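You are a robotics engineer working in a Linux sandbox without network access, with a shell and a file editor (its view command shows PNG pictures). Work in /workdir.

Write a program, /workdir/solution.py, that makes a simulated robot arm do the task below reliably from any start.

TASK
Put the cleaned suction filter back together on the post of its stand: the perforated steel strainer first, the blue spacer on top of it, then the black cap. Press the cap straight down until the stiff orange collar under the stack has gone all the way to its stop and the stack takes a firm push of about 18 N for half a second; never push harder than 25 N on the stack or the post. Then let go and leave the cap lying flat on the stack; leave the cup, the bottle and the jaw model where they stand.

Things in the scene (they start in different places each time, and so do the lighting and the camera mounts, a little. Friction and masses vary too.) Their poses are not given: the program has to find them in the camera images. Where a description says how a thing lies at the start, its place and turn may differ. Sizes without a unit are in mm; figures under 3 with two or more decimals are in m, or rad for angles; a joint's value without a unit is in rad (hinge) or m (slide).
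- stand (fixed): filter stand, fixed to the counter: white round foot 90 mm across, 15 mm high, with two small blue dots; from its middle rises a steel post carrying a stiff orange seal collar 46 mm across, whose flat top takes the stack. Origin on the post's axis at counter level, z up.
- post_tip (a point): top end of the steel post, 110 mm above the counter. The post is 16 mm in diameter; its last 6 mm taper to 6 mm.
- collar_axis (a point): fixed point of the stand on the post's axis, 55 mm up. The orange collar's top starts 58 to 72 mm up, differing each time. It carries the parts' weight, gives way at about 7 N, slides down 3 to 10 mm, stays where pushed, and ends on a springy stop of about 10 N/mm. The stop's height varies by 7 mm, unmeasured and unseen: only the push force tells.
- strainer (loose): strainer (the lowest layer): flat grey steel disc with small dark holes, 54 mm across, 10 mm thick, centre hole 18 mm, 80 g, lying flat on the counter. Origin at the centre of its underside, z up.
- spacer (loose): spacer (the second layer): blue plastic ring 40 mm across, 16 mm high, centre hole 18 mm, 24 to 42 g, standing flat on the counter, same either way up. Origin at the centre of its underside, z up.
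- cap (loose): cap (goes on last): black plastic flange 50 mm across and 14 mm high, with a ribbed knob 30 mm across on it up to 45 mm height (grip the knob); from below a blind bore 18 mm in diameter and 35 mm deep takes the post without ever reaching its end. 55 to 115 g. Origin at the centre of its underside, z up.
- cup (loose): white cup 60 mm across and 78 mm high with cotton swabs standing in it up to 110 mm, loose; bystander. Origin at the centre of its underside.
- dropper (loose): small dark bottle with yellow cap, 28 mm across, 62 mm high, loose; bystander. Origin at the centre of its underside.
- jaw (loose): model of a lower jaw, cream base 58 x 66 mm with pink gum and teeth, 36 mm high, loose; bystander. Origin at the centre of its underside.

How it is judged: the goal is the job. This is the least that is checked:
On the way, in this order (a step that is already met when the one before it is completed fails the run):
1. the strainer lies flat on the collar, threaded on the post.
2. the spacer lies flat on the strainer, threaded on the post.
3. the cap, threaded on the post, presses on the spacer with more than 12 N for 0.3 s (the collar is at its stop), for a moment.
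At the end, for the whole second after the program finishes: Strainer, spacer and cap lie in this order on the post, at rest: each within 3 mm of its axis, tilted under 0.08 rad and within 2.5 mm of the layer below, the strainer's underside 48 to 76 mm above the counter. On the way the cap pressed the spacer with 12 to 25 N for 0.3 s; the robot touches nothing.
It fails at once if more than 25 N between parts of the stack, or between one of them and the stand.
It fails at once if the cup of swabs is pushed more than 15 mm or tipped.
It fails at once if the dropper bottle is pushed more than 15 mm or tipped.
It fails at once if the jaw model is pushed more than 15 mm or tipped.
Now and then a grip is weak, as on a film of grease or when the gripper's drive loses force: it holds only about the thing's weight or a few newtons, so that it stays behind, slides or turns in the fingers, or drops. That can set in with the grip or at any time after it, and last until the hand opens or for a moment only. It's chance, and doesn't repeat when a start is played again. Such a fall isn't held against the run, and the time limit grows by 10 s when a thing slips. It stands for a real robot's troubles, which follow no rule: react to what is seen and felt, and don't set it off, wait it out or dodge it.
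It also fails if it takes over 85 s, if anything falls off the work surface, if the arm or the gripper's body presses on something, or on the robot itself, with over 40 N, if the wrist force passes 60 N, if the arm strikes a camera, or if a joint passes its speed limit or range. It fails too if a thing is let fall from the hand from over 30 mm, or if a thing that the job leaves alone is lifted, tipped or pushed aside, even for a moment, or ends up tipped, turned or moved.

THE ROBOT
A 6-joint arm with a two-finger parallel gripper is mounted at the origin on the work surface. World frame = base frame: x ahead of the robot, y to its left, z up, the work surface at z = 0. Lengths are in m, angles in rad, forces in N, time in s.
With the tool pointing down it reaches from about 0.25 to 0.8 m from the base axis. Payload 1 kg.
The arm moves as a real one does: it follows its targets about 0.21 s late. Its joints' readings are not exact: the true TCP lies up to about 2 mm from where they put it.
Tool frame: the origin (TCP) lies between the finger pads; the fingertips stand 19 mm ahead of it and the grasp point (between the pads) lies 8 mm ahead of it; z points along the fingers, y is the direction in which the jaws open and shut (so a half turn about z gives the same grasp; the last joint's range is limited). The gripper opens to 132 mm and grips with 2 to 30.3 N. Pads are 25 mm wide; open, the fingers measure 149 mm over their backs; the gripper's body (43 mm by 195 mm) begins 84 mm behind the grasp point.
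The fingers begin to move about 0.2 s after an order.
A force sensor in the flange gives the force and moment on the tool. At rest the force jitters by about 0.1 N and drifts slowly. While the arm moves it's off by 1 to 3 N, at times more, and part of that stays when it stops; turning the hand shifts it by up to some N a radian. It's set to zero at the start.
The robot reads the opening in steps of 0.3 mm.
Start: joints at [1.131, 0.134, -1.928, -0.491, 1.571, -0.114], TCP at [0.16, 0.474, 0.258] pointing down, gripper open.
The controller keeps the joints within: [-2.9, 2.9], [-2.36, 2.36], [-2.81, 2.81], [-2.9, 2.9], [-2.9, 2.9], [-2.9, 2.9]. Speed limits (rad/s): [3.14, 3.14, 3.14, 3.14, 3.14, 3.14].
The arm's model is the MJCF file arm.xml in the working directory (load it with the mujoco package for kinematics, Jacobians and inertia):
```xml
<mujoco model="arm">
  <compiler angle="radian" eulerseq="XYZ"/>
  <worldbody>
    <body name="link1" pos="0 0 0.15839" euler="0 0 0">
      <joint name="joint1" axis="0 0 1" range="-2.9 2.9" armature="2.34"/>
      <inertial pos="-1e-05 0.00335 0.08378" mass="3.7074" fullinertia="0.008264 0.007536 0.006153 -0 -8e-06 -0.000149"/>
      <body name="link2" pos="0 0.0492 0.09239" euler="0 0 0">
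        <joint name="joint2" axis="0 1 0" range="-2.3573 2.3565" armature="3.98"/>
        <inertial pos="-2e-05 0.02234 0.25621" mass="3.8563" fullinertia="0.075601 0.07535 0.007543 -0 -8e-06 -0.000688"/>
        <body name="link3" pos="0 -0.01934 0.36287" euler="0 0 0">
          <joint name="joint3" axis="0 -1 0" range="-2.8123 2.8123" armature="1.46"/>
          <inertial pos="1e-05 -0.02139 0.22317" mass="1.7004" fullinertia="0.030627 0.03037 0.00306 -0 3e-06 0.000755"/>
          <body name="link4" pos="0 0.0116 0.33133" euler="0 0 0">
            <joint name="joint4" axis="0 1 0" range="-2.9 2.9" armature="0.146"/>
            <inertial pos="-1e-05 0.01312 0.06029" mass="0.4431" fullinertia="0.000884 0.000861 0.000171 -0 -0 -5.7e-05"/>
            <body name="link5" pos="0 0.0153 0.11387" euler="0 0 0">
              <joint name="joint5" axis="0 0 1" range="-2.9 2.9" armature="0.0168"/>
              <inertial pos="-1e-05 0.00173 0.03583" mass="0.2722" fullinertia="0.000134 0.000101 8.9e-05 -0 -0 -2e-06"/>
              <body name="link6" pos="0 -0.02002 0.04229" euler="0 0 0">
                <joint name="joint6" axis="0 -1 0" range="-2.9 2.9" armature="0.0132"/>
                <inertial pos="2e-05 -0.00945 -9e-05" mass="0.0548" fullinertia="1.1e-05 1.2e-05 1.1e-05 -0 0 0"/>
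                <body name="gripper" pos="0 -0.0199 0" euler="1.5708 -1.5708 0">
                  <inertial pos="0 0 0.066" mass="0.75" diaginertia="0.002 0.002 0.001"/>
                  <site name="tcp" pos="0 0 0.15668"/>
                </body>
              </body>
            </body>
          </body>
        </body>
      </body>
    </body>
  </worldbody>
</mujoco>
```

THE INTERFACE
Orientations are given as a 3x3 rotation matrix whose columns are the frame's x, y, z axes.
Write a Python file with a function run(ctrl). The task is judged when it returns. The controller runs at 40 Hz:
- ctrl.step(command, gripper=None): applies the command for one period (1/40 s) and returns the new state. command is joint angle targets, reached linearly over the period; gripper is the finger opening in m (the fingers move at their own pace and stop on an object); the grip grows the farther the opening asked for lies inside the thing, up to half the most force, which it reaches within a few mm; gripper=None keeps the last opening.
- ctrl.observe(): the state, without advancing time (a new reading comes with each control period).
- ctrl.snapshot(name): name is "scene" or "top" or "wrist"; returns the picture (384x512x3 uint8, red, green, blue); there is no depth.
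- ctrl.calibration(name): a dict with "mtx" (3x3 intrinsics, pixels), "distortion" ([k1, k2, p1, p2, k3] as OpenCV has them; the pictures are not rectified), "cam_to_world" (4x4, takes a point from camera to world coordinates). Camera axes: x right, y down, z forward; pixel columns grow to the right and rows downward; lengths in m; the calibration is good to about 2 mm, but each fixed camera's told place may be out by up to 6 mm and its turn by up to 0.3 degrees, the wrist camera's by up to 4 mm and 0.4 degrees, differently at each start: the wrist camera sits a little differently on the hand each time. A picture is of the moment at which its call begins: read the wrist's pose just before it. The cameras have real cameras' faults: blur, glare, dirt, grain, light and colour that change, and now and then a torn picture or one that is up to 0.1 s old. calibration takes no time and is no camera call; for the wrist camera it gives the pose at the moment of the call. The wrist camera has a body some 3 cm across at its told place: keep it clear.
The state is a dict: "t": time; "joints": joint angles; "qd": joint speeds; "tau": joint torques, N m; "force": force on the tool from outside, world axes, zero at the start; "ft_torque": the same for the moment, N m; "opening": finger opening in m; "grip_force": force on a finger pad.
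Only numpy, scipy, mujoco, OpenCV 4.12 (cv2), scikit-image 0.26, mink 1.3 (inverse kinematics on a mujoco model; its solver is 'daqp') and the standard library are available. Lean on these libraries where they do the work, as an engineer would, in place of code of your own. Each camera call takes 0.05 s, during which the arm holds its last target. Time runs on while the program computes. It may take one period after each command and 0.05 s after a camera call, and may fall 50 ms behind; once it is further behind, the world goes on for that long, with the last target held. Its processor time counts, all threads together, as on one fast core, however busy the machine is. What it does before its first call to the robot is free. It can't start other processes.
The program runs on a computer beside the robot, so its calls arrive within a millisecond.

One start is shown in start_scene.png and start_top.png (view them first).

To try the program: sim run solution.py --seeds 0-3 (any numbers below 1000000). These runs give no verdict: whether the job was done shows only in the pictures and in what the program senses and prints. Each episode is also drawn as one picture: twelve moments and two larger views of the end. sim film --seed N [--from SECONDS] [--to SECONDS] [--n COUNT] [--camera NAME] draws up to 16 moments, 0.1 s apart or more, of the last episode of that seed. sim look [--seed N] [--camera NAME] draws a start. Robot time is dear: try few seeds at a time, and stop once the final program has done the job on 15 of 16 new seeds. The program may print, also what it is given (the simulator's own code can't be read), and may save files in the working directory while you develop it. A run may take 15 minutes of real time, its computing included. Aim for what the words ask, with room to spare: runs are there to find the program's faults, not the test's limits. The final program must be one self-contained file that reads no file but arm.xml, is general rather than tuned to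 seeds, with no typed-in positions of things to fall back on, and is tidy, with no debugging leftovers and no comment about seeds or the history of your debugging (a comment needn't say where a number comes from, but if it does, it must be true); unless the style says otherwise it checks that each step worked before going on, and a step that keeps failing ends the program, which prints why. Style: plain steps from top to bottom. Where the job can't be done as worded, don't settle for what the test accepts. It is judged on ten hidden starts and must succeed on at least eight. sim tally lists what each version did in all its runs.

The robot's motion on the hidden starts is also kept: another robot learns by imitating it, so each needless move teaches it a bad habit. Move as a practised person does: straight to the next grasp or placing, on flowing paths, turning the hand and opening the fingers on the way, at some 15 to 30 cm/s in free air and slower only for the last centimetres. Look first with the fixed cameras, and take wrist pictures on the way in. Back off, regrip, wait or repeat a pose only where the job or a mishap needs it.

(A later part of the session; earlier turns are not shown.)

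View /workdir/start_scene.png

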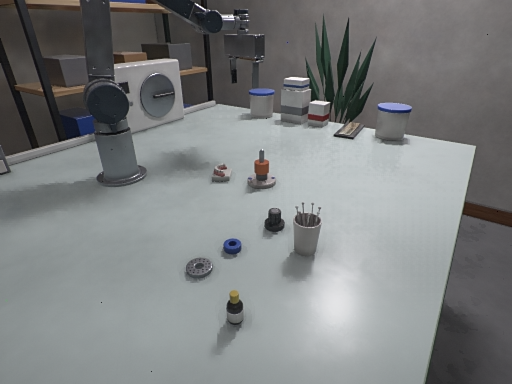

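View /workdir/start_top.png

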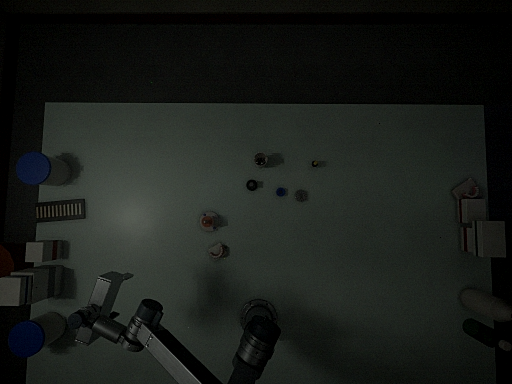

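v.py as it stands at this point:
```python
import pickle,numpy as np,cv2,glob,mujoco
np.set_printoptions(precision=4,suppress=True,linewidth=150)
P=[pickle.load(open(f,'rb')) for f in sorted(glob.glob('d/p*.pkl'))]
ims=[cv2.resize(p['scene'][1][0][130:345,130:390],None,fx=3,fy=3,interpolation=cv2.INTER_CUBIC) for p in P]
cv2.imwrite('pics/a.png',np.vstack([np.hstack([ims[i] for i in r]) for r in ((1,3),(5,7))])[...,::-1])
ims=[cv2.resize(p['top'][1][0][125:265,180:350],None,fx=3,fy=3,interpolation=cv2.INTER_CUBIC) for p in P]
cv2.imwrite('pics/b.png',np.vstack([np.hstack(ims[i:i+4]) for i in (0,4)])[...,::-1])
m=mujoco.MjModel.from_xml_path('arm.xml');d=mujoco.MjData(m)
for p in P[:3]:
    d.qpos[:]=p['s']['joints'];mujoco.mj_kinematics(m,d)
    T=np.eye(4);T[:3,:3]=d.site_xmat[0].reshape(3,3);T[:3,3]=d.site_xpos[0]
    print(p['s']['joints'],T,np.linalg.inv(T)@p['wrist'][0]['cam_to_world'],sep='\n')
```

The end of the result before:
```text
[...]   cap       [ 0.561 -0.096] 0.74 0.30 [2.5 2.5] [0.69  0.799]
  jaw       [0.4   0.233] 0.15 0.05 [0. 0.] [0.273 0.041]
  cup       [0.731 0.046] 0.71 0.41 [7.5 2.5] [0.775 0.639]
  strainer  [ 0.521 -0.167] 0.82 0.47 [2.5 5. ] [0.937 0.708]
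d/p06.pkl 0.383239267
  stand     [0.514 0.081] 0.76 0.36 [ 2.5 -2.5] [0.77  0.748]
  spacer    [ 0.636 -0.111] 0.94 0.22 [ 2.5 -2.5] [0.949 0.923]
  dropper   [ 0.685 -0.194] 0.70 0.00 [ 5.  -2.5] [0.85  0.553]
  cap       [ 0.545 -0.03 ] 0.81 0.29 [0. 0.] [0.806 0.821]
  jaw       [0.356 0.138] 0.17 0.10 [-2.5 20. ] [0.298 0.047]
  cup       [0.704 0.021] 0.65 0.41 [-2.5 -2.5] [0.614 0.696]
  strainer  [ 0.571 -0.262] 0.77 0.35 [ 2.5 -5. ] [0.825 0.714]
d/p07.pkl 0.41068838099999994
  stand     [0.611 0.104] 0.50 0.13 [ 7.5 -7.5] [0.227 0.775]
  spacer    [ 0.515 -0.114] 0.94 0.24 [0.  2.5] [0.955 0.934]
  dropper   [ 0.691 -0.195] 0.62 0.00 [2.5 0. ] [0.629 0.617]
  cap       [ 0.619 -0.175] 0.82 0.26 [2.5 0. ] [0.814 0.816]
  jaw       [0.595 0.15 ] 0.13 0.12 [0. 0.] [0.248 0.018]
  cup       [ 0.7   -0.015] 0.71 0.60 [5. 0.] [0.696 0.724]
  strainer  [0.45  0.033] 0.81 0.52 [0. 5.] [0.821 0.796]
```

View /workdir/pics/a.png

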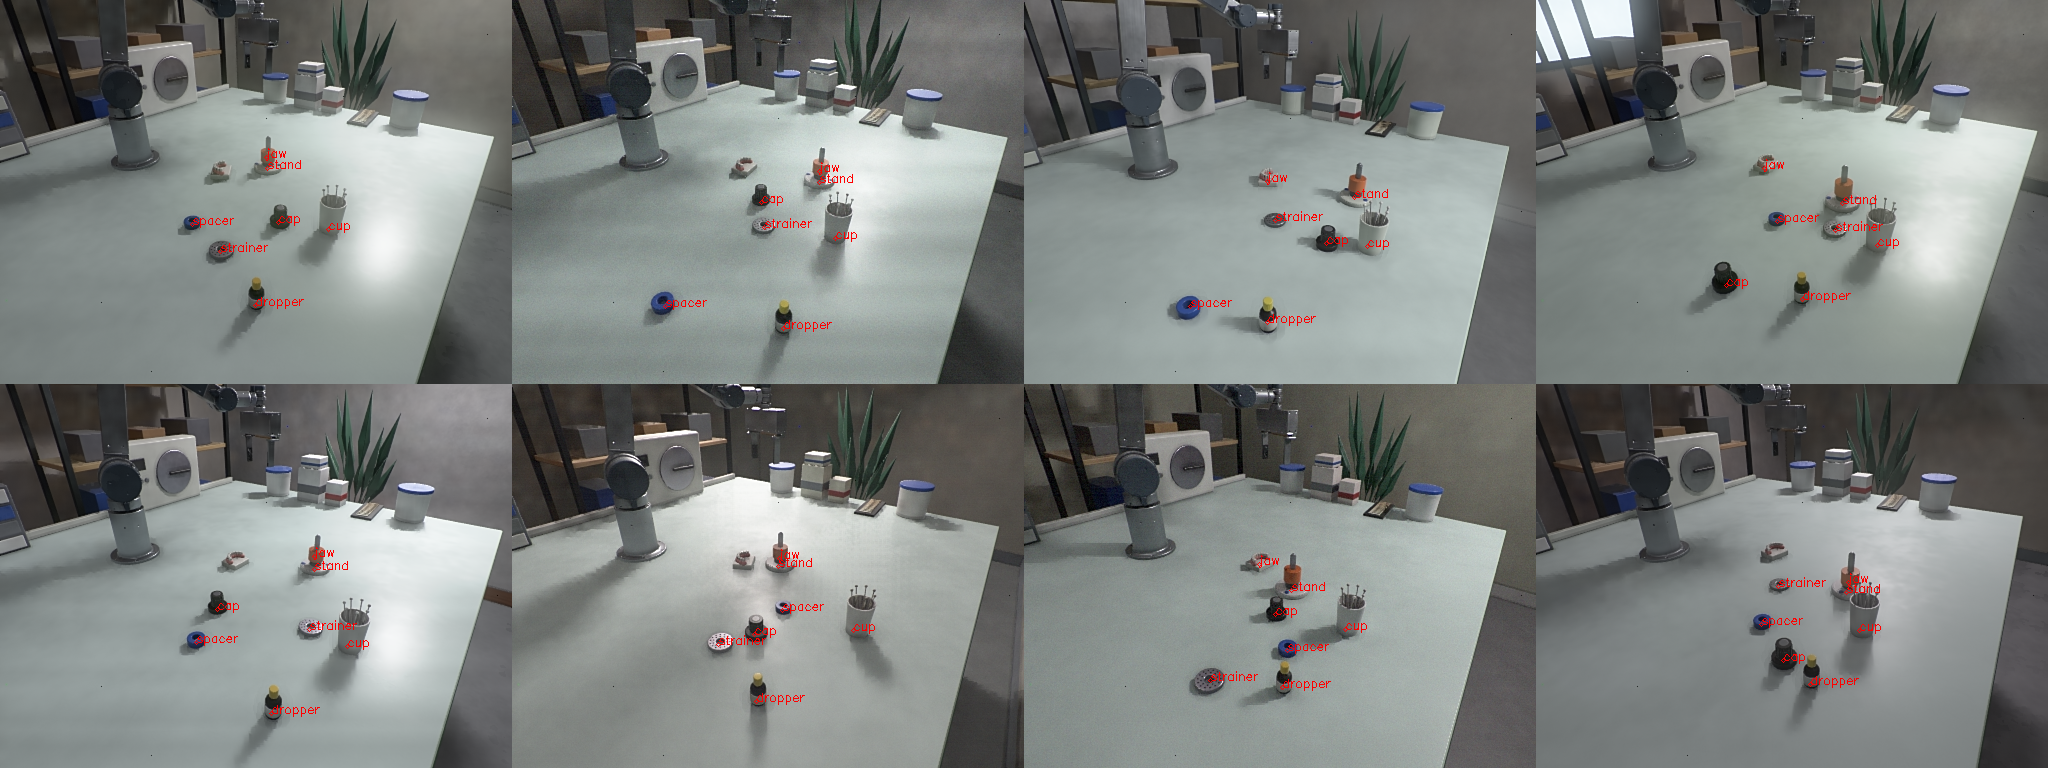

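```bash
cd /workdir; sed '/^if __name__/,$d' coarse.py > probe2.py; cat >> probe2.py <<'E'
import mink, mujoco, pickle, time
model=mujoco.MjModel.from_xml_path('arm.xml'); conf=mink.Configuration(model); fkc=mink.Configuration(model)
task=mink.FrameTask('tcp','site',1.,1.)
def fk(q):
    fkc.update(q); return fkc.get_transform_frame_to_world('tcp','site').as_matrix()
def ik(p):
    c,s=np.cos(p[3]),np.sin(p[3]); T=np.array([[c,s,0,p[0]],[s,-c,0,p[1]],[0,0,-1,p[2]],[0,0,0,1.]])
    task.set_target(mink.SE3.from_matrix(T))
    for _ in range(3): conf.integrate_inplace(mink.solve_ik(conf,[task],1.,'daqp',1e-8),1.)
    return conf.q
def run(ctrl):
    L=[];I=[];out={'s':ctrl.observe()}
    for n in ('scene','top','wrist'): out[n]=(ctrl.calibration(n),[ctrl.snapshot(n) for _ in range(3)])
    o=survey([View(np.median(out[n][1],0),out[n][0]) for n in ('scene','top')])
    s=ctrl.observe(); conf.update(s['joints']); T=fk(s['joints']); cur=np.r_[T[:3,3],np.arctan2(T[1,0],T[0,0])]
    G=[.132]
    def step(p,tag):
        cur[:]=p; q=ik(p); s=ctrl.step(q,G[0]); L.append(dict(s,cmd=cur.copy(),qc=q,T=fk(s['joints']),tag=tag,g=G[0])); return s
    def snap(tag):
        s=ctrl.observe(); c=ctrl.calibration('wrist'); I.append((tag,s,fk(s['joints']),c,ctrl.snapshot('wrist')))
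    def move(p,tag,v=.2,snaps=()):
        a=cur.copy(); p=np.array(p); n=int(max(.6,np.linalg.norm((p-a)[:3])/v)*40)
        for i in range(1,n+1):
            u=i/n; step(a+(p-a)*(10*u**3-15*u**4+6*u**5),tag)
            if i in [int(x*n) for x in snaps]: snap(tag+'_mv')
    def wait(t,tag):
        for _ in range(int(t*40)): s=step(cur.copy(),tag)
        return s
    st=o['stand'][0]
    for n,w,z in (('strainer',.054,.022),('spacer',.04,.023),('cap',.03,.036)):
        xy=o[n][0]; yaw=0.; G[0]=w+.03
        move([*xy,.16,yaw],n+'_go',snaps=(.6,.85)); wait(.5,'w'); snap(n+'_hi')
        move([*xy,.08,yaw],n+'_dn',snaps=(.9,)); wait(.5,'w'); snap(n+'_lo')
        move([*xy,z,yaw],'dn'); wait(.4,'w'); snap(n+'_at')
        G[0]=w-.012; wait(1.2,'close'); snap(n+'_grip')
        move([*xy,z+.135,yaw],'up'); move([*st,z+.135,yaw],n+'_carry',snaps=(.6,.8)); wait(.6,'w'); snap(n+'_over')
        move([*xy,z+.135,yaw],'back'); move([*xy,z+.005,yaw],'dn'); f0=wait(.5,'w')['force'][2]
        for i in range(150):
            s=step(cur-[0,0,.0001,0],'touch')
            if s['force'][2]-f0>8: break
        wait(.7,'hold'); G[0]=w+.03; wait(.7,'open'); move([*xy,.16,yaw],'up')
    out['L']=L;out['I']=I;out['o']=o
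    pickle.dump(out,open('d/m%d.pkl'%int(st[0]*1e4),'wb'))
E
sim run probe2.py --seeds 1-2; ls d pics
```

```text
seed 1: ran (49.69 s, 0.34 s of it while the program computed)
  peaks (forces smoothed over 0.04 s; joint_speed as a share of its limit): {'wrist_N': 11.45, 'joint_speed': 0.31}
seed 2: ran (45.4 s, 0.38 s of it while the program computed)
  peaks (forces smoothed over 0.04 s; joint_speed as a share of its limit): {'wrist_N': 11.7, 'joint_speed': 0.33}
seed 1 drawn, picture: /workdir/pics/film_10_1.png
seed 2 drawn, picture: /workdir/pics/film_10_2.png
2 run
d:
m5937.pkl
m6212.pkl
p00.pkl
p01.pkl
p02.pkl
p03.pkl
p04.pkl
p05.pkl
p06.pkl
p07.pkl

pics:
a.png
all_scene.png
all_top.png
all_wrist.png
b.png
film_10_1.png
film_10_2.png
look_1.png
```

```bash
cd /workdir; cat > v.py <<'E'
import pickle,numpy as np,cv2,glob
np.set_printoptions(precision=2,suppress=True,linewidth=170)
p=pickle.load(open('d/m5937.pkl','rb'))
ims=[]
for t,s,T,c,im in p['I']:
    if t.endswith('_hi') or t.endswith('_lo') or t.endswith('grip') or t.endswith('over'):
        im=im.copy();cv2.putText(im,t,(5,15),0,.5,(255,0,0));ims.append(im)
ims+=[im for t,s,T,c,im in p['I'] if 'carry' in t][:4]
cv2.imwrite('pics/a.png',np.vstack([np.hstack(ims[i:i+4]) for i in range(0,16,4)])[...,::-1])
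try:
    import matplotlib; print('mpl')
except Exception as e: print(e)
L=p['L']
for i,l in enumerate(L[:760]):
    if i%6==0 or l['tag'] in('hold',) or (l['tag']=='touch' and L[i+14]['tag']!='touch'): print('%.2f'%l['t'],l['tag'],l['cmd'][:3]*1e3,(l['T'][:3,3]-l['cmd'][:3])*1e3,l['force'],l['ft_torque'],'%.1f %.1f'%(l['opening']*1e3,l['grip_force']))
E
python v.py
```

View /workdir/pics/a.png

View /workdir/pics/film_10_1.png

```text
No module named 'matplotlib'
0.85 strainer_go [159.98 473.55 257.09] [-0.  0.  0.] [ 0.18 -0.31 -0.13] [-0. -0. -0.] 131.7 0.0
1.00 strainer_go [160.6  472.95 256.97] [-0.62  0.6   0.13] [-0.25  0.09  0.02] [ 0.   -0.    0.01] 131.7 0.0
1.15 strainer_go [163.66 469.97 256.34] [-3.61  3.74  0.88] [-0.21 -0.71  0.55] [0.   0.01 0.01] 111.3 0.0
1.30 strainer_go [170.67 463.15 254.92] [-8.12  9.43  2.3 ] [-0.33 -0.36 -0.13] [0.02 0.01 0.01] 85.9 0.0
1.45 strainer_go [182.56 451.57 252.51] [-13.93  14.13   2.84] [-0.38  0.19 -0.73] [ 0.01  0.01 -0.  ] 84.0 0.0
1.60 strainer_go [199.82 434.77 249.01] [-20.37  20.25   4.27] [-0.19  1.03 -0.28] [ 0.01  0.01 -0.01] 84.0 0.0
1.75 strainer_go [222.47 412.72 244.42] [-27.14  26.89   5.68] [-0.42 -0.92 -0.49] [ 0.03  0.01 -0.01] 84.0 0.0
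1.90 strainer_go [250.19 385.73 238.8 ] [-33.84  33.64   7.14] [-1.05 -0.26  1.76] [ 0.01  0.01 -0.01] 84.0 0.0
2.05 strainer_go [282.37 354.41 232.27] [-39.89  39.78   8.44] [-0.14 -0.83  0.24] [ 0.01  0.01 -0.02] 84.0 0.0
2.20 strainer_go [318.13 319.61 225.02] [-44.91  44.93   9.52] [-0.94  1.11 -1.11] [ 0.01  0.01 -0.02] 84.0 0.0
2.35 strainer_go [356.41 282.34 217.26] [-48.64  48.81  11.85] [-0.46  0.78  0.22] [ 0.01  0.01 -0.  ] 84.0 0.0
2.50 strainer_go [396.04 243.76 209.22] [-50.72  51.38  14.17] [-0.64 -0.58  0.15] [ 0.03 -0.01 -0.01] 84.0 0.0
2.65 strainer_go [435.78 205.08 201.16] [-53.97  50.83  11.31] [-0.91  0.11 -1.16] [-0.01  0.01 -0.  ] 84.0 0.0
2.80 strainer_go [474.37 167.51 193.34] [-53.07  50.19  11.42] [-1.85 -0.67 -2.26] [-0.    0.01 -0.  ] 84.0 0.0
3.00 strainer_go [510.62 132.22 185.98] [-40.73  37.74   8.96] [-0.3  -1.55  0.68] [-0.02 -0.04 -0.03] 84.0 0.0
3.15 strainer_go [543.46 100.26 179.32] [-44.75  41.23   9.86] [-0.37 -1.12  1.06] [ 0.02  0.02 -0.02] 84.0 0.0
3.30 strainer_go [571.98  72.5  173.54] [-40.28  38.12  10.12] [-0.8  -2.15  0.51] [-0.01 -0.01 -0.02] 84.0 0.0
3.45 strainer_go [595.51  49.59 168.77] [-34.4   32.     8.81] [-1.49  0.27  0.28] [-0.02 -0.02 -0.  ] 84.0 0.0
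3.60 strainer_go [613.67  31.92 165.09] [-27.58  25.01   7.41] [-1.64 -0.95  0.43] [-0.01 -0.02 -0.02] 84.0 0.0
3.80 strainer_go [626.44  19.49 162.5 ] [-15.13  12.5    4.85] [-1.02 -0.09  1.18] [-0.02 -0.02 -0.04] 84.0 0.0
3.95 strainer_go [634.21  11.92 160.92] [-11.7    9.43   3.7 ] [-1.01 -0.5   0.41] [-0.    0.   -0.02] 84.0 0.0
4.10 strainer_go [637.84   8.39 160.18] [-6.74  5.99  2.15] [-1.13 -1.32 -0.2 ] [ 0.01 -0.02 -0.02] 84.0 0.0
4.25 strainer_go [638.73   7.51 160.  ] [-2.66  2.39  0.73] [-1.12 -0.64 -0.12] [-0.01 -0.   -0.01] 84.0 0.0
4.40 w [638.75   7.5  160.  ] [-0.76  0.67  0.2 ] [-1.   -0.52  0.01] [ 0.    0.01 -0.01] 84.0 0.0
4.55 w [638.75   7.5  160.  ] [-0.26  0.3   0.13] [-1.   -0.39  0.34] [-0.   -0.01 -0.01] 84.0 0.0
4.70 w [638.75   7.5  160.  ] [-0.1   0.18  0.09] [-1.33 -0.55  0.59] [-0.   -0.01 -0.02] 84.0 0.0
4.90 strainer_dn [638.75   7.5  159.59] [-0.03  0.06  0.43] [-1.24 -0.39  0.21] [ 0.02 -0.01 -0.02] 84.0 0.0
5.05 strainer_dn [638.75   7.5  143.21] [-0.1   0.04 16.1 ] [-1.87 -0.58  0.39] [ 0.    0.   -0.01] 84.0 0.0
5.20 strainer_dn [638.75   7.5  107.73] [ 3.11 -0.21 42.82] [-1.15 -0.88  0.15] [ 0.01 -0.04 -0.01] 84.0 0.0
5.35 strainer_dn [638.75   7.5   82.84] [ 2.36 -0.15 37.36] [-1.55 -0.44 -0.33] [-0.   -0.01 -0.02] 84.0 0.0
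5.55 w [638.75   7.5   80.  ] [ 0.63 -0.02  6.99] [-1.78 -1.01 -0.31] [-0.   -0.01 -0.03] 84.0 0.0
5.70 w [638.75   7.5   80.  ] [ 0.79 -0.03  2.32] [-1.02 -1.07  0.61] [ 0.   -0.01 -0.01] 84.0 0.0
5.85 w [638.75   7.5   80.  ] [ 0.73 -0.03  1.57] [-1.51 -1.43  0.61] [ 0.01  0.   -0.02] 84.0 0.0
6.00 w [638.75   7.5   80.  ] [0.36 0.   0.77] [-1.3 -0.8  0.3] [-0.01 -0.01 -0.03] 84.0 0.0
6.20 dn [638.75   7.5   74.  ] [0.18 0.02 6.22] [-0.8  -0.59  0.3 ] [-0.   -0.01 -0.01] 84.0 0.0
6.35 dn [638.75   7.5   51.  ] [ 0.75 -0.03 25.02] [-1.57  0.13  0.95] [ 0.01 -0.01 -0.01] 84.0 0.0
6.50 dn [638.75   7.5   28.  ] [ 0.52 -0.01 29.45] [-1.31 -1.53  0.69] [-0.   -0.02 -0.01] 84.0 0.0
6.65 dn [638.75   7.5   22.  ] [-1.09  0.11 11.66] [-1.54 -1.62 -1.54] [ 0.   -0.   -0.02] 84.0 0.0
6.80 w [638.75   7.5   22.  ] [-1.98  0.18  0.6 ] [-0.47 -0.75 -0.39] [ 0.01  0.   -0.01] 84.0 0.0
6.95 w [638.75   7.5   22.  ] [-1.47  0.14 -0.31] [-1.27 -0.74  0.1 ] [-0.01 -0.   -0.02] 84.0 0.0
7.15 close [638.75   7.5   22.  ] [-0.48  0.07  0.05] [-1.48 -0.59  0.56] [ 0.   -0.01 -0.02] 84.0 0.0
7.30 close [638.75   7.5   22.  ] [-0.21  0.05  0.02] [-1.77 -0.75  0.27] [ 0.   -0.02 -0.03] 84.0 0.0
7.45 close [638.75   7.5   22.  ] [-0.12 -0.01 -0.02] [-1.9   0.18 -0.02] [ 0.13 -0.02 -0.03] 57.8 0.0
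7.60 close [638.75   7.5   22.  ] [-0.06 -0.16 -0.02] [-2.22 -0.47  0.16] [ 0.03 -0.   -0.03] 52.5 15.1
7.75 close [638.75   7.5   22.  ] [-0.04 -0.18 -0.02] [-2.34 -0.61 -0.21] [ 0.03 -0.   -0.03] 52.5 15.1
7.90 close [638.75   7.5   22.  ] [-0.02 -0.19 -0.02] [-2.45 -0.58 -0.33] [ 0.02  0.01 -0.03] 52.5 15.1
8.05 close [638.75   7.5   22.  ] [-0.02 -0.2  -0.02] [-2.08 -0.79 -0.03] [ 0.01  0.01 -0.04] 52.5 15.1
8.20 close [638.75   7.5   22.  ] [-0.01 -0.2  -0.02] [-1.89 -0.6   0.16] [ 0.01  0.01 -0.02] 52.5 15.1
8.40 up [638.75   7.5   22.49] [-0.01 -0.2  -0.51] [-2.03 -0.64 -0.11] [ 0.01  0.01 -0.02] 52.5 15.2
8.55 up [638.75   7.5   43.36] [ -0.01  -0.2  -21.37] [-1.77 -0.72 -0.19] [-0.   -0.05 -0.03] 52.5 15.2
8.70 up [638.75   7.5   94.18] [ -0.82  -0.14 -59.91] [-0.87 -1.08 -2.78] [ 0.01 -0.01 -0.02] 52.5 15.1
8.85 up [638.75   7.5  141.67] [ -0.75  -0.15 -66.35] [-2.41 -1.23 -1.1 ] [-0.   -0.01 -0.03] 52.5 15.1
9.00 up [638.75   7.5  156.94] [  0.92  -0.27 -33.51] [-2.97 -0.94 -0.19] [ 0.01 -0.02 -0.02] 52.5 15.1
9.15 strainer_carry [635.85  14.52 157.  ] [ 4.21 -7.32 -7.69] [-0.5  -1.88 -0.73] [ 0.02 -0.02 -0.  ] 52.5 15.1
9.30 strainer_carry [619.75  53.42 157.  ] [ 18.4  -43.38  -1.54] [-0.24 -2.78 -0.62] [-0.1  -0.07 -0.02] 52.5 15.1
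9.50 strainer_carry [600.6   99.69 157.  ] [ 18.93 -46.59  -1.21] [-1.45 -1.58 -1.96] [ 0.07  0.02 -0.02] 52.5 15.2
9.70 strainer_carry [593.78 116.18 157.  ] [  8.75 -20.88  -0.66] [-0.5  -1.51 -0.47] [ 0.08  0.02 -0.01] 52.5 15.2
9.85 w [593.75 116.25 157.  ] [ 2.38 -5.43 -0.33] [-1.25 -0.78 -1.14] [ 0.07  0.01 -0.02] 52.5 15.2
10.00 w [593.75 116.25 157.  ] [ 0.77 -1.67 -0.15] [-1.37 -1.19 -0.56] [ 0.02 -0.01 -0.02] 52.5 15.2
10.15 w [593.75 116.25 157.  ] [ 0.37 -1.   -0.12] [-1.1  -1.41 -1.2 ] [ 0.02 -0.01 -0.02] 52.5 15.1
10.30 w [593.75 116.25 157.  ] [ 0.18 -0.55 -0.06] [-0.91 -1.5  -1.24] [ 0.02 -0.   -0.03] 52.5 15.1
10.50 back [596.65 109.23 157.  ] [-2.83  6.8  -0.01] [-1.18 -1.33 -1.07] [ 0.03 -0.01 -0.02] 52.5 15.1
10.65 back [612.75  70.33 157.  ] [-18.23  42.82   0.11] [-1.28  0.92 -2.02] [ 0.11  0.06 -0.01] 52.5 15.2
10.80 back [631.9   24.06 157.  ] [-24.29  60.35   2.41] [-2.02 -0.48  0.06] [ 0.05  0.   -0.03] 52.5 15.2
10.95 back [638.72   7.57 157.  ] [-13.08  34.28   2.45] [-0.7  -1.87 -0.36] [-0.05 -0.03 -0.02] 52.5 15.1
11.10 dn [638.75   7.5  150.22] [-3.14  8.48  8.62] [-2.15 -1.28 -0.61] [-0.07 -0.03 -0.02] 52.5 15.1
11.25 dn [638.75   7.5  110.46] [-0.41  2.59 42.33] [-2.56 -0.86 -0.2 ] [ 0.    0.02 -0.01] 52.5 15.1
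11.40 dn [638.75   7.5   56.8 ] [ 3.82  1.54 69.15] [-1.13 -1.73  1.36] [-0.   -0.02 -0.01] 52.5 15.1
11.55 dn [638.75   7.5   28.67] [ 2.63  1.47 47.54] [-0.86 -1.01 -0.33] [ 0.01 -0.01 -0.03] 52.5 15.1
11.70 w [638.75   7.5   27.  ] [ 0.68  1.51 12.83] [-1.46 -0.5  -1.83] [ 0.01  0.01 -0.02] 52.5 15.1
11.85 w [638.75   7.5   27.  ] [0.93 1.06 3.56] [-0.99 -1.13 -0.46] [ 0.   -0.01 -0.01] 52.5 15.1
12.00 w [638.75   7.5   27.  ] [1.17 0.39 2.54] [-0.98 -1.   -0.17] [-0.01 -0.   -0.02] 52.5 15.1
12.15 touch [638.75   7.5   26.9 ] [0.61 0.1  1.39] [-1.1  -0.39 -0.6 ] [ 0.   -0.01 -0.03] 52.5 15.1
12.30 touch [638.75   7.5   26.3 ] [0.3  0.   1.19] [-1.08 -0.74 -0.44] [ 0.01 -0.01 -0.01] 52.5 15.1
12.45 touch [638.75   7.5   25.7 ] [ 0.14 -0.02  1.  ] [-1.07 -0.97 -0.63] [ 0.01  0.01 -0.02] 52.5 15.1
12.60 touch [638.75   7.5   25.1 ] [ 0.03 -0.02  0.85] [-1.48 -1.32 -0.96] [ 0.   -0.01 -0.02] 52.5 15.1
12.75 touch [638.75   7.5   24.5 ] [-0.04 -0.01  0.76] [-1.07 -0.94 -0.49] [ 0.   -0.02 -0.01] 52.5 15.1
12.90 touch [638.75   7.5   23.9 ] [-0.11 -0.01  0.7 ] [-1.5  -0.88 -0.5 ] [ 0.01 -0.01 -0.01] 52.5 15.1
13.05 touch [638.75   7.5   23.3 ] [-0.18 -0.    0.65] [-1.02 -0.65 -0.6 ] [ 0.01 -0.   -0.01] 52.5 15.1
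13.20 touch [638.75   7.5   22.7 ] [-0.25  0.    0.59] [-1.41 -0.93 -0.64] [-0.   -0.01 -0.02] 52.5 15.1
13.35 touch [638.75   7.5   22.1 ] [-0.32  0.01  0.53] [-1.47 -1.13 -0.88] [ 0.   -0.   -0.01] 52.5 15.1
13.47 touch [638.75   7.5   21.6 ] [-0.38  0.01  0.49] [-1.23 -1.09 -0.66] [ 0.02 -0.02 -0.04] 52.5 15.1
13.50 touch [638.75   7.5   21.5 ] [-0.39  0.01  0.48] [-1.65 -1.04  0.17] [ 0.01  0.03 -0.02] 52.5 15.2
13.53 touch [638.75   7.5   21.4 ] [-0.31  0.01  0.58] [-1.65 -0.96  1.45] [-0.02  0.05 -0.02] 52.5 15.2
13.55 touch [638.75   7.5   21.3 ] [-0.25  0.    0.67] [-1.91 -0.99  1.17] [-0.01  0.07 -0.01] 52.5 15.2
13.57 touch [638.75   7.5   21.2 ] [-0.2  -0.    0.77] [-2.04 -1.02  1.66] [ 0.    0.07 -0.02] 52.5 15.2
13.60 touch [638.75   7.5   21.1 ] [-0.16 -0.    0.87] [-2.29 -1.14  2.43] [ 0.01  0.11 -0.  ] 52.5 15.2
13.62 touch [638.75   7.5   21.  ] [-0.12 -0.01  0.96] [-2.03 -0.92  2.91] [ 0.01  0.13 -0.02] 52.5 15.2
13.65 touch [638.75   7.5   20.9 ] [-0.08 -0.01  1.06] [-2.01 -0.73  3.51] [ 0.01  0.16 -0.01] 52.5 15.2
13.68 touch [638.75   7.5   20.8 ] [-0.03 -0.01  1.16] [-2.01 -0.85  4.12] [ 0.01  0.18 -0.03] 52.5 15.2
13.70 touch [638.75   7.5   20.7 ] [ 0.02 -0.02  1.25] [-2.37 -1.02  4.49] [ 0.03  0.21 -0.02] 52.5 15.2
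13.72 touch [638.75   7.5   20.6 ] [ 0.07 -0.02  1.35] [-2.58 -0.85  5.04] [ 0.02  0.25 -0.01] 52.5 15.2
13.75 touch [638.75   7.5   20.5 ] [ 0.12 -0.02  1.45] [-2.64 -0.62  6.16] [ 0.03  0.27 -0.02] 52.5 15.2
13.78 touch [638.75   7.5   20.4 ] [ 0.17 -0.03  1.54] [-2.37 -0.5   6.87] [ 0.04  0.31 -0.01] 52.5 15.2
13.80 touch [638.75   7.5   20.3 ] [ 0.22 -0.03  1.64] [-2.85 -0.91  7.05] [ 0.03  0.33 -0.02] 52.5 15.2
13.82 hold [638.75   7.5   20.3 ] [ 0.27 -0.03  1.64] [-2.79 -1.27  7.41] [ 0.05  0.34 -0.  ] 52.5 15.2
13.85 hold [638.75   7.5   20.3 ] [ 0.32 -0.04  1.63] [-2.99 -1.2   7.98] [ 0.06  0.37 -0.02] 52.5 15.2
13.88 hold [638.75   7.5   20.3 ] [ 0.37 -0.04  1.63] [-3.06 -0.76  8.23] [ 0.05  0.37 -0.03] 52.5 15.2
13.90 hold [638.75   7.5   20.3 ] [ 0.42 -0.04  1.63] [-2.72 -0.68  8.65] [ 0.05  0.39 -0.01] 52.5 15.2
13.93 hold [638.75   7.5   20.3 ] [ 0.45 -0.05  1.63] [-2.69 -0.53  8.84] [ 0.05  0.41 -0.03] 52.5 15.2
13.95 hold [638.75   7.5   20.3 ] [ 0.48 -0.05  1.63] [-3.15 -0.76  8.94] [ 0.05  0.41 -0.02] 52.5 15.2
13.97 hold [638.75   7.5   20.3 ] [ 0.51 -0.05  1.63] [-3.09 -0.83  8.99] [ 0.06  0.42 -0.01] 52.5 15.2
14.00 hold [638.75   7.5   20.3 ] [ 0.52 -0.05  1.63] [-3.17 -1.    9.1 ] [ 0.07  0.43 -0.02] 52.5 15.2
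14.03 hold [638.75   7.5   20.3 ] [ 0.54 -0.05  1.63] [-3.3  -0.64  9.2 ] [ 0.06  0.42 -0.02] 52.5 15.2
14.05 hold [638.75   7.5   20.3 ] [ 0.55 -0.05  1.63] [-2.86 -0.65  9.56] [ 0.07  0.42 -0.01] 52.5 15.2
14.07 hold [638.75   7.5   20.3 ] [ 0.56 -0.05  1.63] [-3.2  -0.82  9.52] [ 0.08  0.44 -0.01] 52.5 15.2
14.10 hold [638.75   7.5   20.3 ] [ 0.56 -0.05  1.63] [-3.06 -0.82  9.51] [ 0.07  0.43 -0.01] 52.5 15.2
14.12 hold [638.75   7.5   20.3 ] [ 0.57 -0.05  1.63] [-3.32 -1.    9.05] [ 0.07  0.44 -0.01] 52.5 15.2
14.15 hold [638.75   7.5   20.3 ] [ 0.57 -0.05  1.63] [-3.25 -0.66  9.36] [ 0.06  0.44 -0.01] 52.5 15.2
14.18 hold [638.75   7.5   20.3 ] [ 0.57 -0.05  1.63] [-3.31 -0.64  9.51] [ 0.08  0.43 -0.01] 52.5 15.2
14.20 hold [638.75   7.5   20.3 ] [ 0.58 -0.06  1.63] [-3.27 -0.83  9.35] [ 0.07  0.43 -0.02] 52.5 15.2
14.22 hold [638.75   7.5   20.3 ] [ 0.58 -0.06  1.63] [-3.23 -0.89  9.64] [ 0.06  0.45 -0.03] 52.5 15.2
14.25 hold [638.75   7.5   20.3 ] [ 0.58 -0.06  1.62] [-3.08 -0.66  9.53] [ 0.07  0.45 -0.02] 52.5 15.2
14.28 hold [638.75   7.5   20.3 ] [ 0.58 -0.06  1.62] [-3.31 -0.83  9.41] [ 0.07  0.46 -0.01] 52.5 15.2
14.30 hold [638.75   7.5   20.3 ] [ 0.58 -0.05  1.62] [-3.05 -0.67  9.7 ] [ 0.07  0.45 -0.02] 52.5 15.2
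14.32 hold [638.75   7.5   20.3 ] [ 0.58 -0.05  1.63] [-3.34 -0.55  9.36] [ 0.07  0.45 -0.03] 52.5 15.2
14.35 hold [638.75   7.5   20.3 ] [ 0.58 -0.05  1.62] [-3.45 -0.72  9.67] [ 0.08  0.46 -0.02] 52.5 15.2
14.38 hold [638.75   7.5   20.3 ] [ 0.58 -0.05  1.63] [-3.38 -0.85  9.65] [ 0.08  0.44 -0.03] 52.5 15.2
14.40 hold [638.75   7.5   20.3 ] [ 0.58 -0.05  1.62] [-3.25 -0.77  9.43] [ 0.07  0.46 -0.02] 52.5 15.2
14.43 hold [638.75   7.5   20.3 ] [ 0.58 -0.06  1.63] [-3.21 -0.7   9.47] [ 0.07  0.45 -0.01] 52.5 15.2
14.45 hold [638.75   7.5   20.3 ] [ 0.58 -0.06  1.62] [-3.13 -0.62  9.46] [ 0.08  0.46 -0.01] 52.5 15.2
14.47 hold [638.75   7.5   20.3 ] [ 0.58 -0.06  1.63] [-3.2  -0.74  9.48] [ 0.06  0.45 -0.02] 52.5 15.2
14.50 hold [638.75   7.5   20.3 ] [ 0.58 -0.05  1.63] [-3.43 -0.97  9.49] [ 0.07  0.46 -0.03] 52.5 15.2
14.55 open [638.75   7.5   20.3 ] [ 0.58 -0.05  1.62] [-3.37 -0.65  9.35] [ 0.07  0.44 -0.02] 52.5 15.2
14.70 open [638.75   7.5   20.3 ] [ 0.58 -0.05  1.62] [-3.27 -0.66  9.58] [ 0.05  0.45 -0.02] 52.5 15.2
14.85 open [638.75   7.5   20.3 ] [-0.36  0.01 -0.5 ] [-1.72 -0.86 -0.5 ] [ 0.01  0.01 -0.01] 77.3 0.0
15.00 open [638.75   7.5   20.3 ] [-0.52  0.02 -0.77] [-1.44 -0.54  0.2 ] [ 0.03 -0.01 -0.01] 83.7 0.0
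15.15 open [638.75   7.5   20.3 ] [-0.67  0.03 -0.89] [-1.77 -0.53  0.5 ] [ 0.01 -0.01 -0.03] 84.0 0.0
15.30 up [638.75   7.5   23.89] [-0.74  0.04 -4.54] [-1.49 -0.54  0.21] [ 0.01 -0.01 -0.02] 84.0 0.0
15.45 up [638.75   7.5   57.69] [ -1.91   0.13 -38.13] [-1.43 -1.11 -0.4 ] [ 0.01 -0.   -0.03] 84.0 0.0
15.60 up [638.75   7.5  113.85] [ -0.99   0.06 -69.17] [-1.92 -1.56 -0.49] [ 0.01 -0.02 -0.01] 84.0 0.0
15.75 up [638.75   7.5  153.41] [ -0.79   0.05 -60.93] [-1.74  0.33  0.73] [ 0.02 -0.   -0.03] 84.0 0.0
15.90 spacer_go [638.69   7.48 160.  ] [  1.28  -0.08 -22.36] [-0.47  0.22  1.02] [ 0.03 -0.02 -0.03] 84.0 0.0
16.05 spacer_go [625.29   2.07 160.  ] [13.8   5.36 -5.39] [-1.6  -0.65 -0.35] [ 0.02  0.01 -0.02] 84.0 0.0
16.20 spacer_go [582.43 -15.25 160.  ] [47.25 18.43 -1.17] [-0.11 -1.27 -0.45] [ 0.04 -0.08 -0.03] 71.7 0.0
16.40 spacer_go [533.78 -34.89 160.  ] [48.09 18.73 -1.13] [-0.41 -1.55 -0.07] [-0.01  0.05 -0.01] 70.0 0.0
16.60 spacer_go [510.1  -44.45 160.  ] [25.99  9.51 -0.35] [-1.96 -2.07  0.29] [-0.02  0.07 -0.01] 70.0 0.0
16.75 w [508.75 -45.   160.  ] [ 7.85  2.48 -0.3 ] [-2.16 -1.54  0.44] [-0.01  0.02 -0.01] 70.0 0.0
16.90 w [508.75 -45.   160.  ] [ 2.27  0.39 -0.11] [-1.39 -1.25  0.95] [ 0.    0.01 -0.  ] 70.0 0.0
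17.05 w [508.75 -45.   160.  ] [ 0.88  0.26 -0.21] [-0.99 -0.9  -0.34] [ 0.02 -0.01 -0.02] 70.0 0.0
17.25 spacer_dn [508.75 -45.   159.95] [ 0.28  0.19 -0.06] [-0.94 -0.77 -0.45] [ 0.02 -0.02 -0.02] 70.0 0.0
17.40 spacer_dn [508.75 -45.   147.82] [ 0.28  0.08 12.17] [-1.3  -0.65 -0.51] [ 0.02  0.   -0.02] 70.0 0.0
17.55 spacer_dn [508.75 -45.   113.78] [ 1.96 -0.28 41.07] [-1.12 -0.69  1.48] [-0.    0.01 -0.02] 70.0 0.0
17.70 spacer_dn [508.75 -45.    85.16] [ 1.89 -0.27 42.04] [-1.13 -1.58 -0.49] [ 0.01 -0.   -0.02] 70.0 0.0
17.90 w [508.75 -45.    80.  ] [-0.02  0.11 10.74] [-1.9  -1.35 -0.35] [ 0.01 -0.   -0.01] 70.0 0.0
18.05 w [508.75 -45.    80.  ] [0.42 0.02 3.51] [-1.02 -1.11  0.58] [ 0.   -0.01 -0.02] 70.0 0.0
18.20 w [508.75 -45.    80.  ] [ 0.64 -0.02  1.94] [-1.27 -0.83  0.77] [-0.01 -0.01 -0.02] 70.0 0.0
18.35 w [508.75 -45.    80.  ] [0.37 0.03 0.96] [-0.98 -0.82  0.47] [-0.01 -0.01 -0.01] 70.0 0.0
18.55 dn [508.75 -45.    76.32] [0.16 0.08 3.99] [-1.65 -0.33  0.02] [ 0.01 -0.01 -0.02] 70.0 0.0
18.70 dn [508.75 -45.    55.93] [ 0.69 -0.03 21.62] [-1.35 -1.31  1.36] [ 0.   -0.02 -0.03] 70.0 0.0
18.85 dn [508.75 -45.    31.68] [ 0.81 -0.05 30.21] [-0.25 -0.39  0.06] [-0.    0.   -0.02] 70.0 0.0
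19.00 dn [508.75 -45.    23.04] [-0.53  0.21 15.6 ] [-0.98 -0.39 -1.44] [ 0.01 -0.   -0.02] 70.0 0.0
19.15 w [508.75 -45.    23.  ] [-2.17  0.26  1.82] [-1.1  -0.84  0.04] [ 0.   -0.   -0.02] 70.0 0.0
19.30 w [508.75 -45.    23.  ] [-1.74  0.17 -0.04] [-1.02 -0.8   0.44] [ 0.01 -0.03 -0.02] 70.0 0.0
19.50 close [508.75 -45.    23.  ] [-0.58 -0.06  0.18] [-1.04 -0.79 -0.15] [ 0.   -0.01 -0.03] 70.0 0.0
19.65 close [508.75 -45.    23.  ] [-0.24 -0.13  0.1 ] [-1.54 -0.72 -0.14] [ 0.   -0.01 -0.03] 70.0 0.0
19.80 close [508.75 -45.    23.  ] [-0.13 -0.15  0.03] [-1.74 -0.74  0.24] [ 0.02 -0.01 -0.03] 49.4 0.0
19.95 close [508.75 -45.    23.  ] [-0.06 -0.18  0.03] [-1.43 -0.84  0.05] [ 0.02  0.03 -0.02] 38.8 15.1
20.10 close [508.75 -45.    23.  ] [-0.03 -0.18  0.02] [-1.68 -0.74 -0.05] [ 0.02  0.02 -0.02] 38.8 15.2
20.25 close [508.75 -45.    23.  ] [-0.01 -0.19  0.02] [-1.62 -0.7   0.44] [ 0.03  0.02 -0.02] 38.8 15.2
20.40 close [508.75 -45.    23.  ] [ 0.   -0.19  0.02] [-1.79 -0.59  0.39] [ 0.02  0.03 -0.02] 38.8 15.1
20.55 close [508.75 -45.    23.  ] [ 0.   -0.19  0.02] [-1.89 -0.91  0.18] [ 0.03  0.03 -0.02] 38.8 15.2
```

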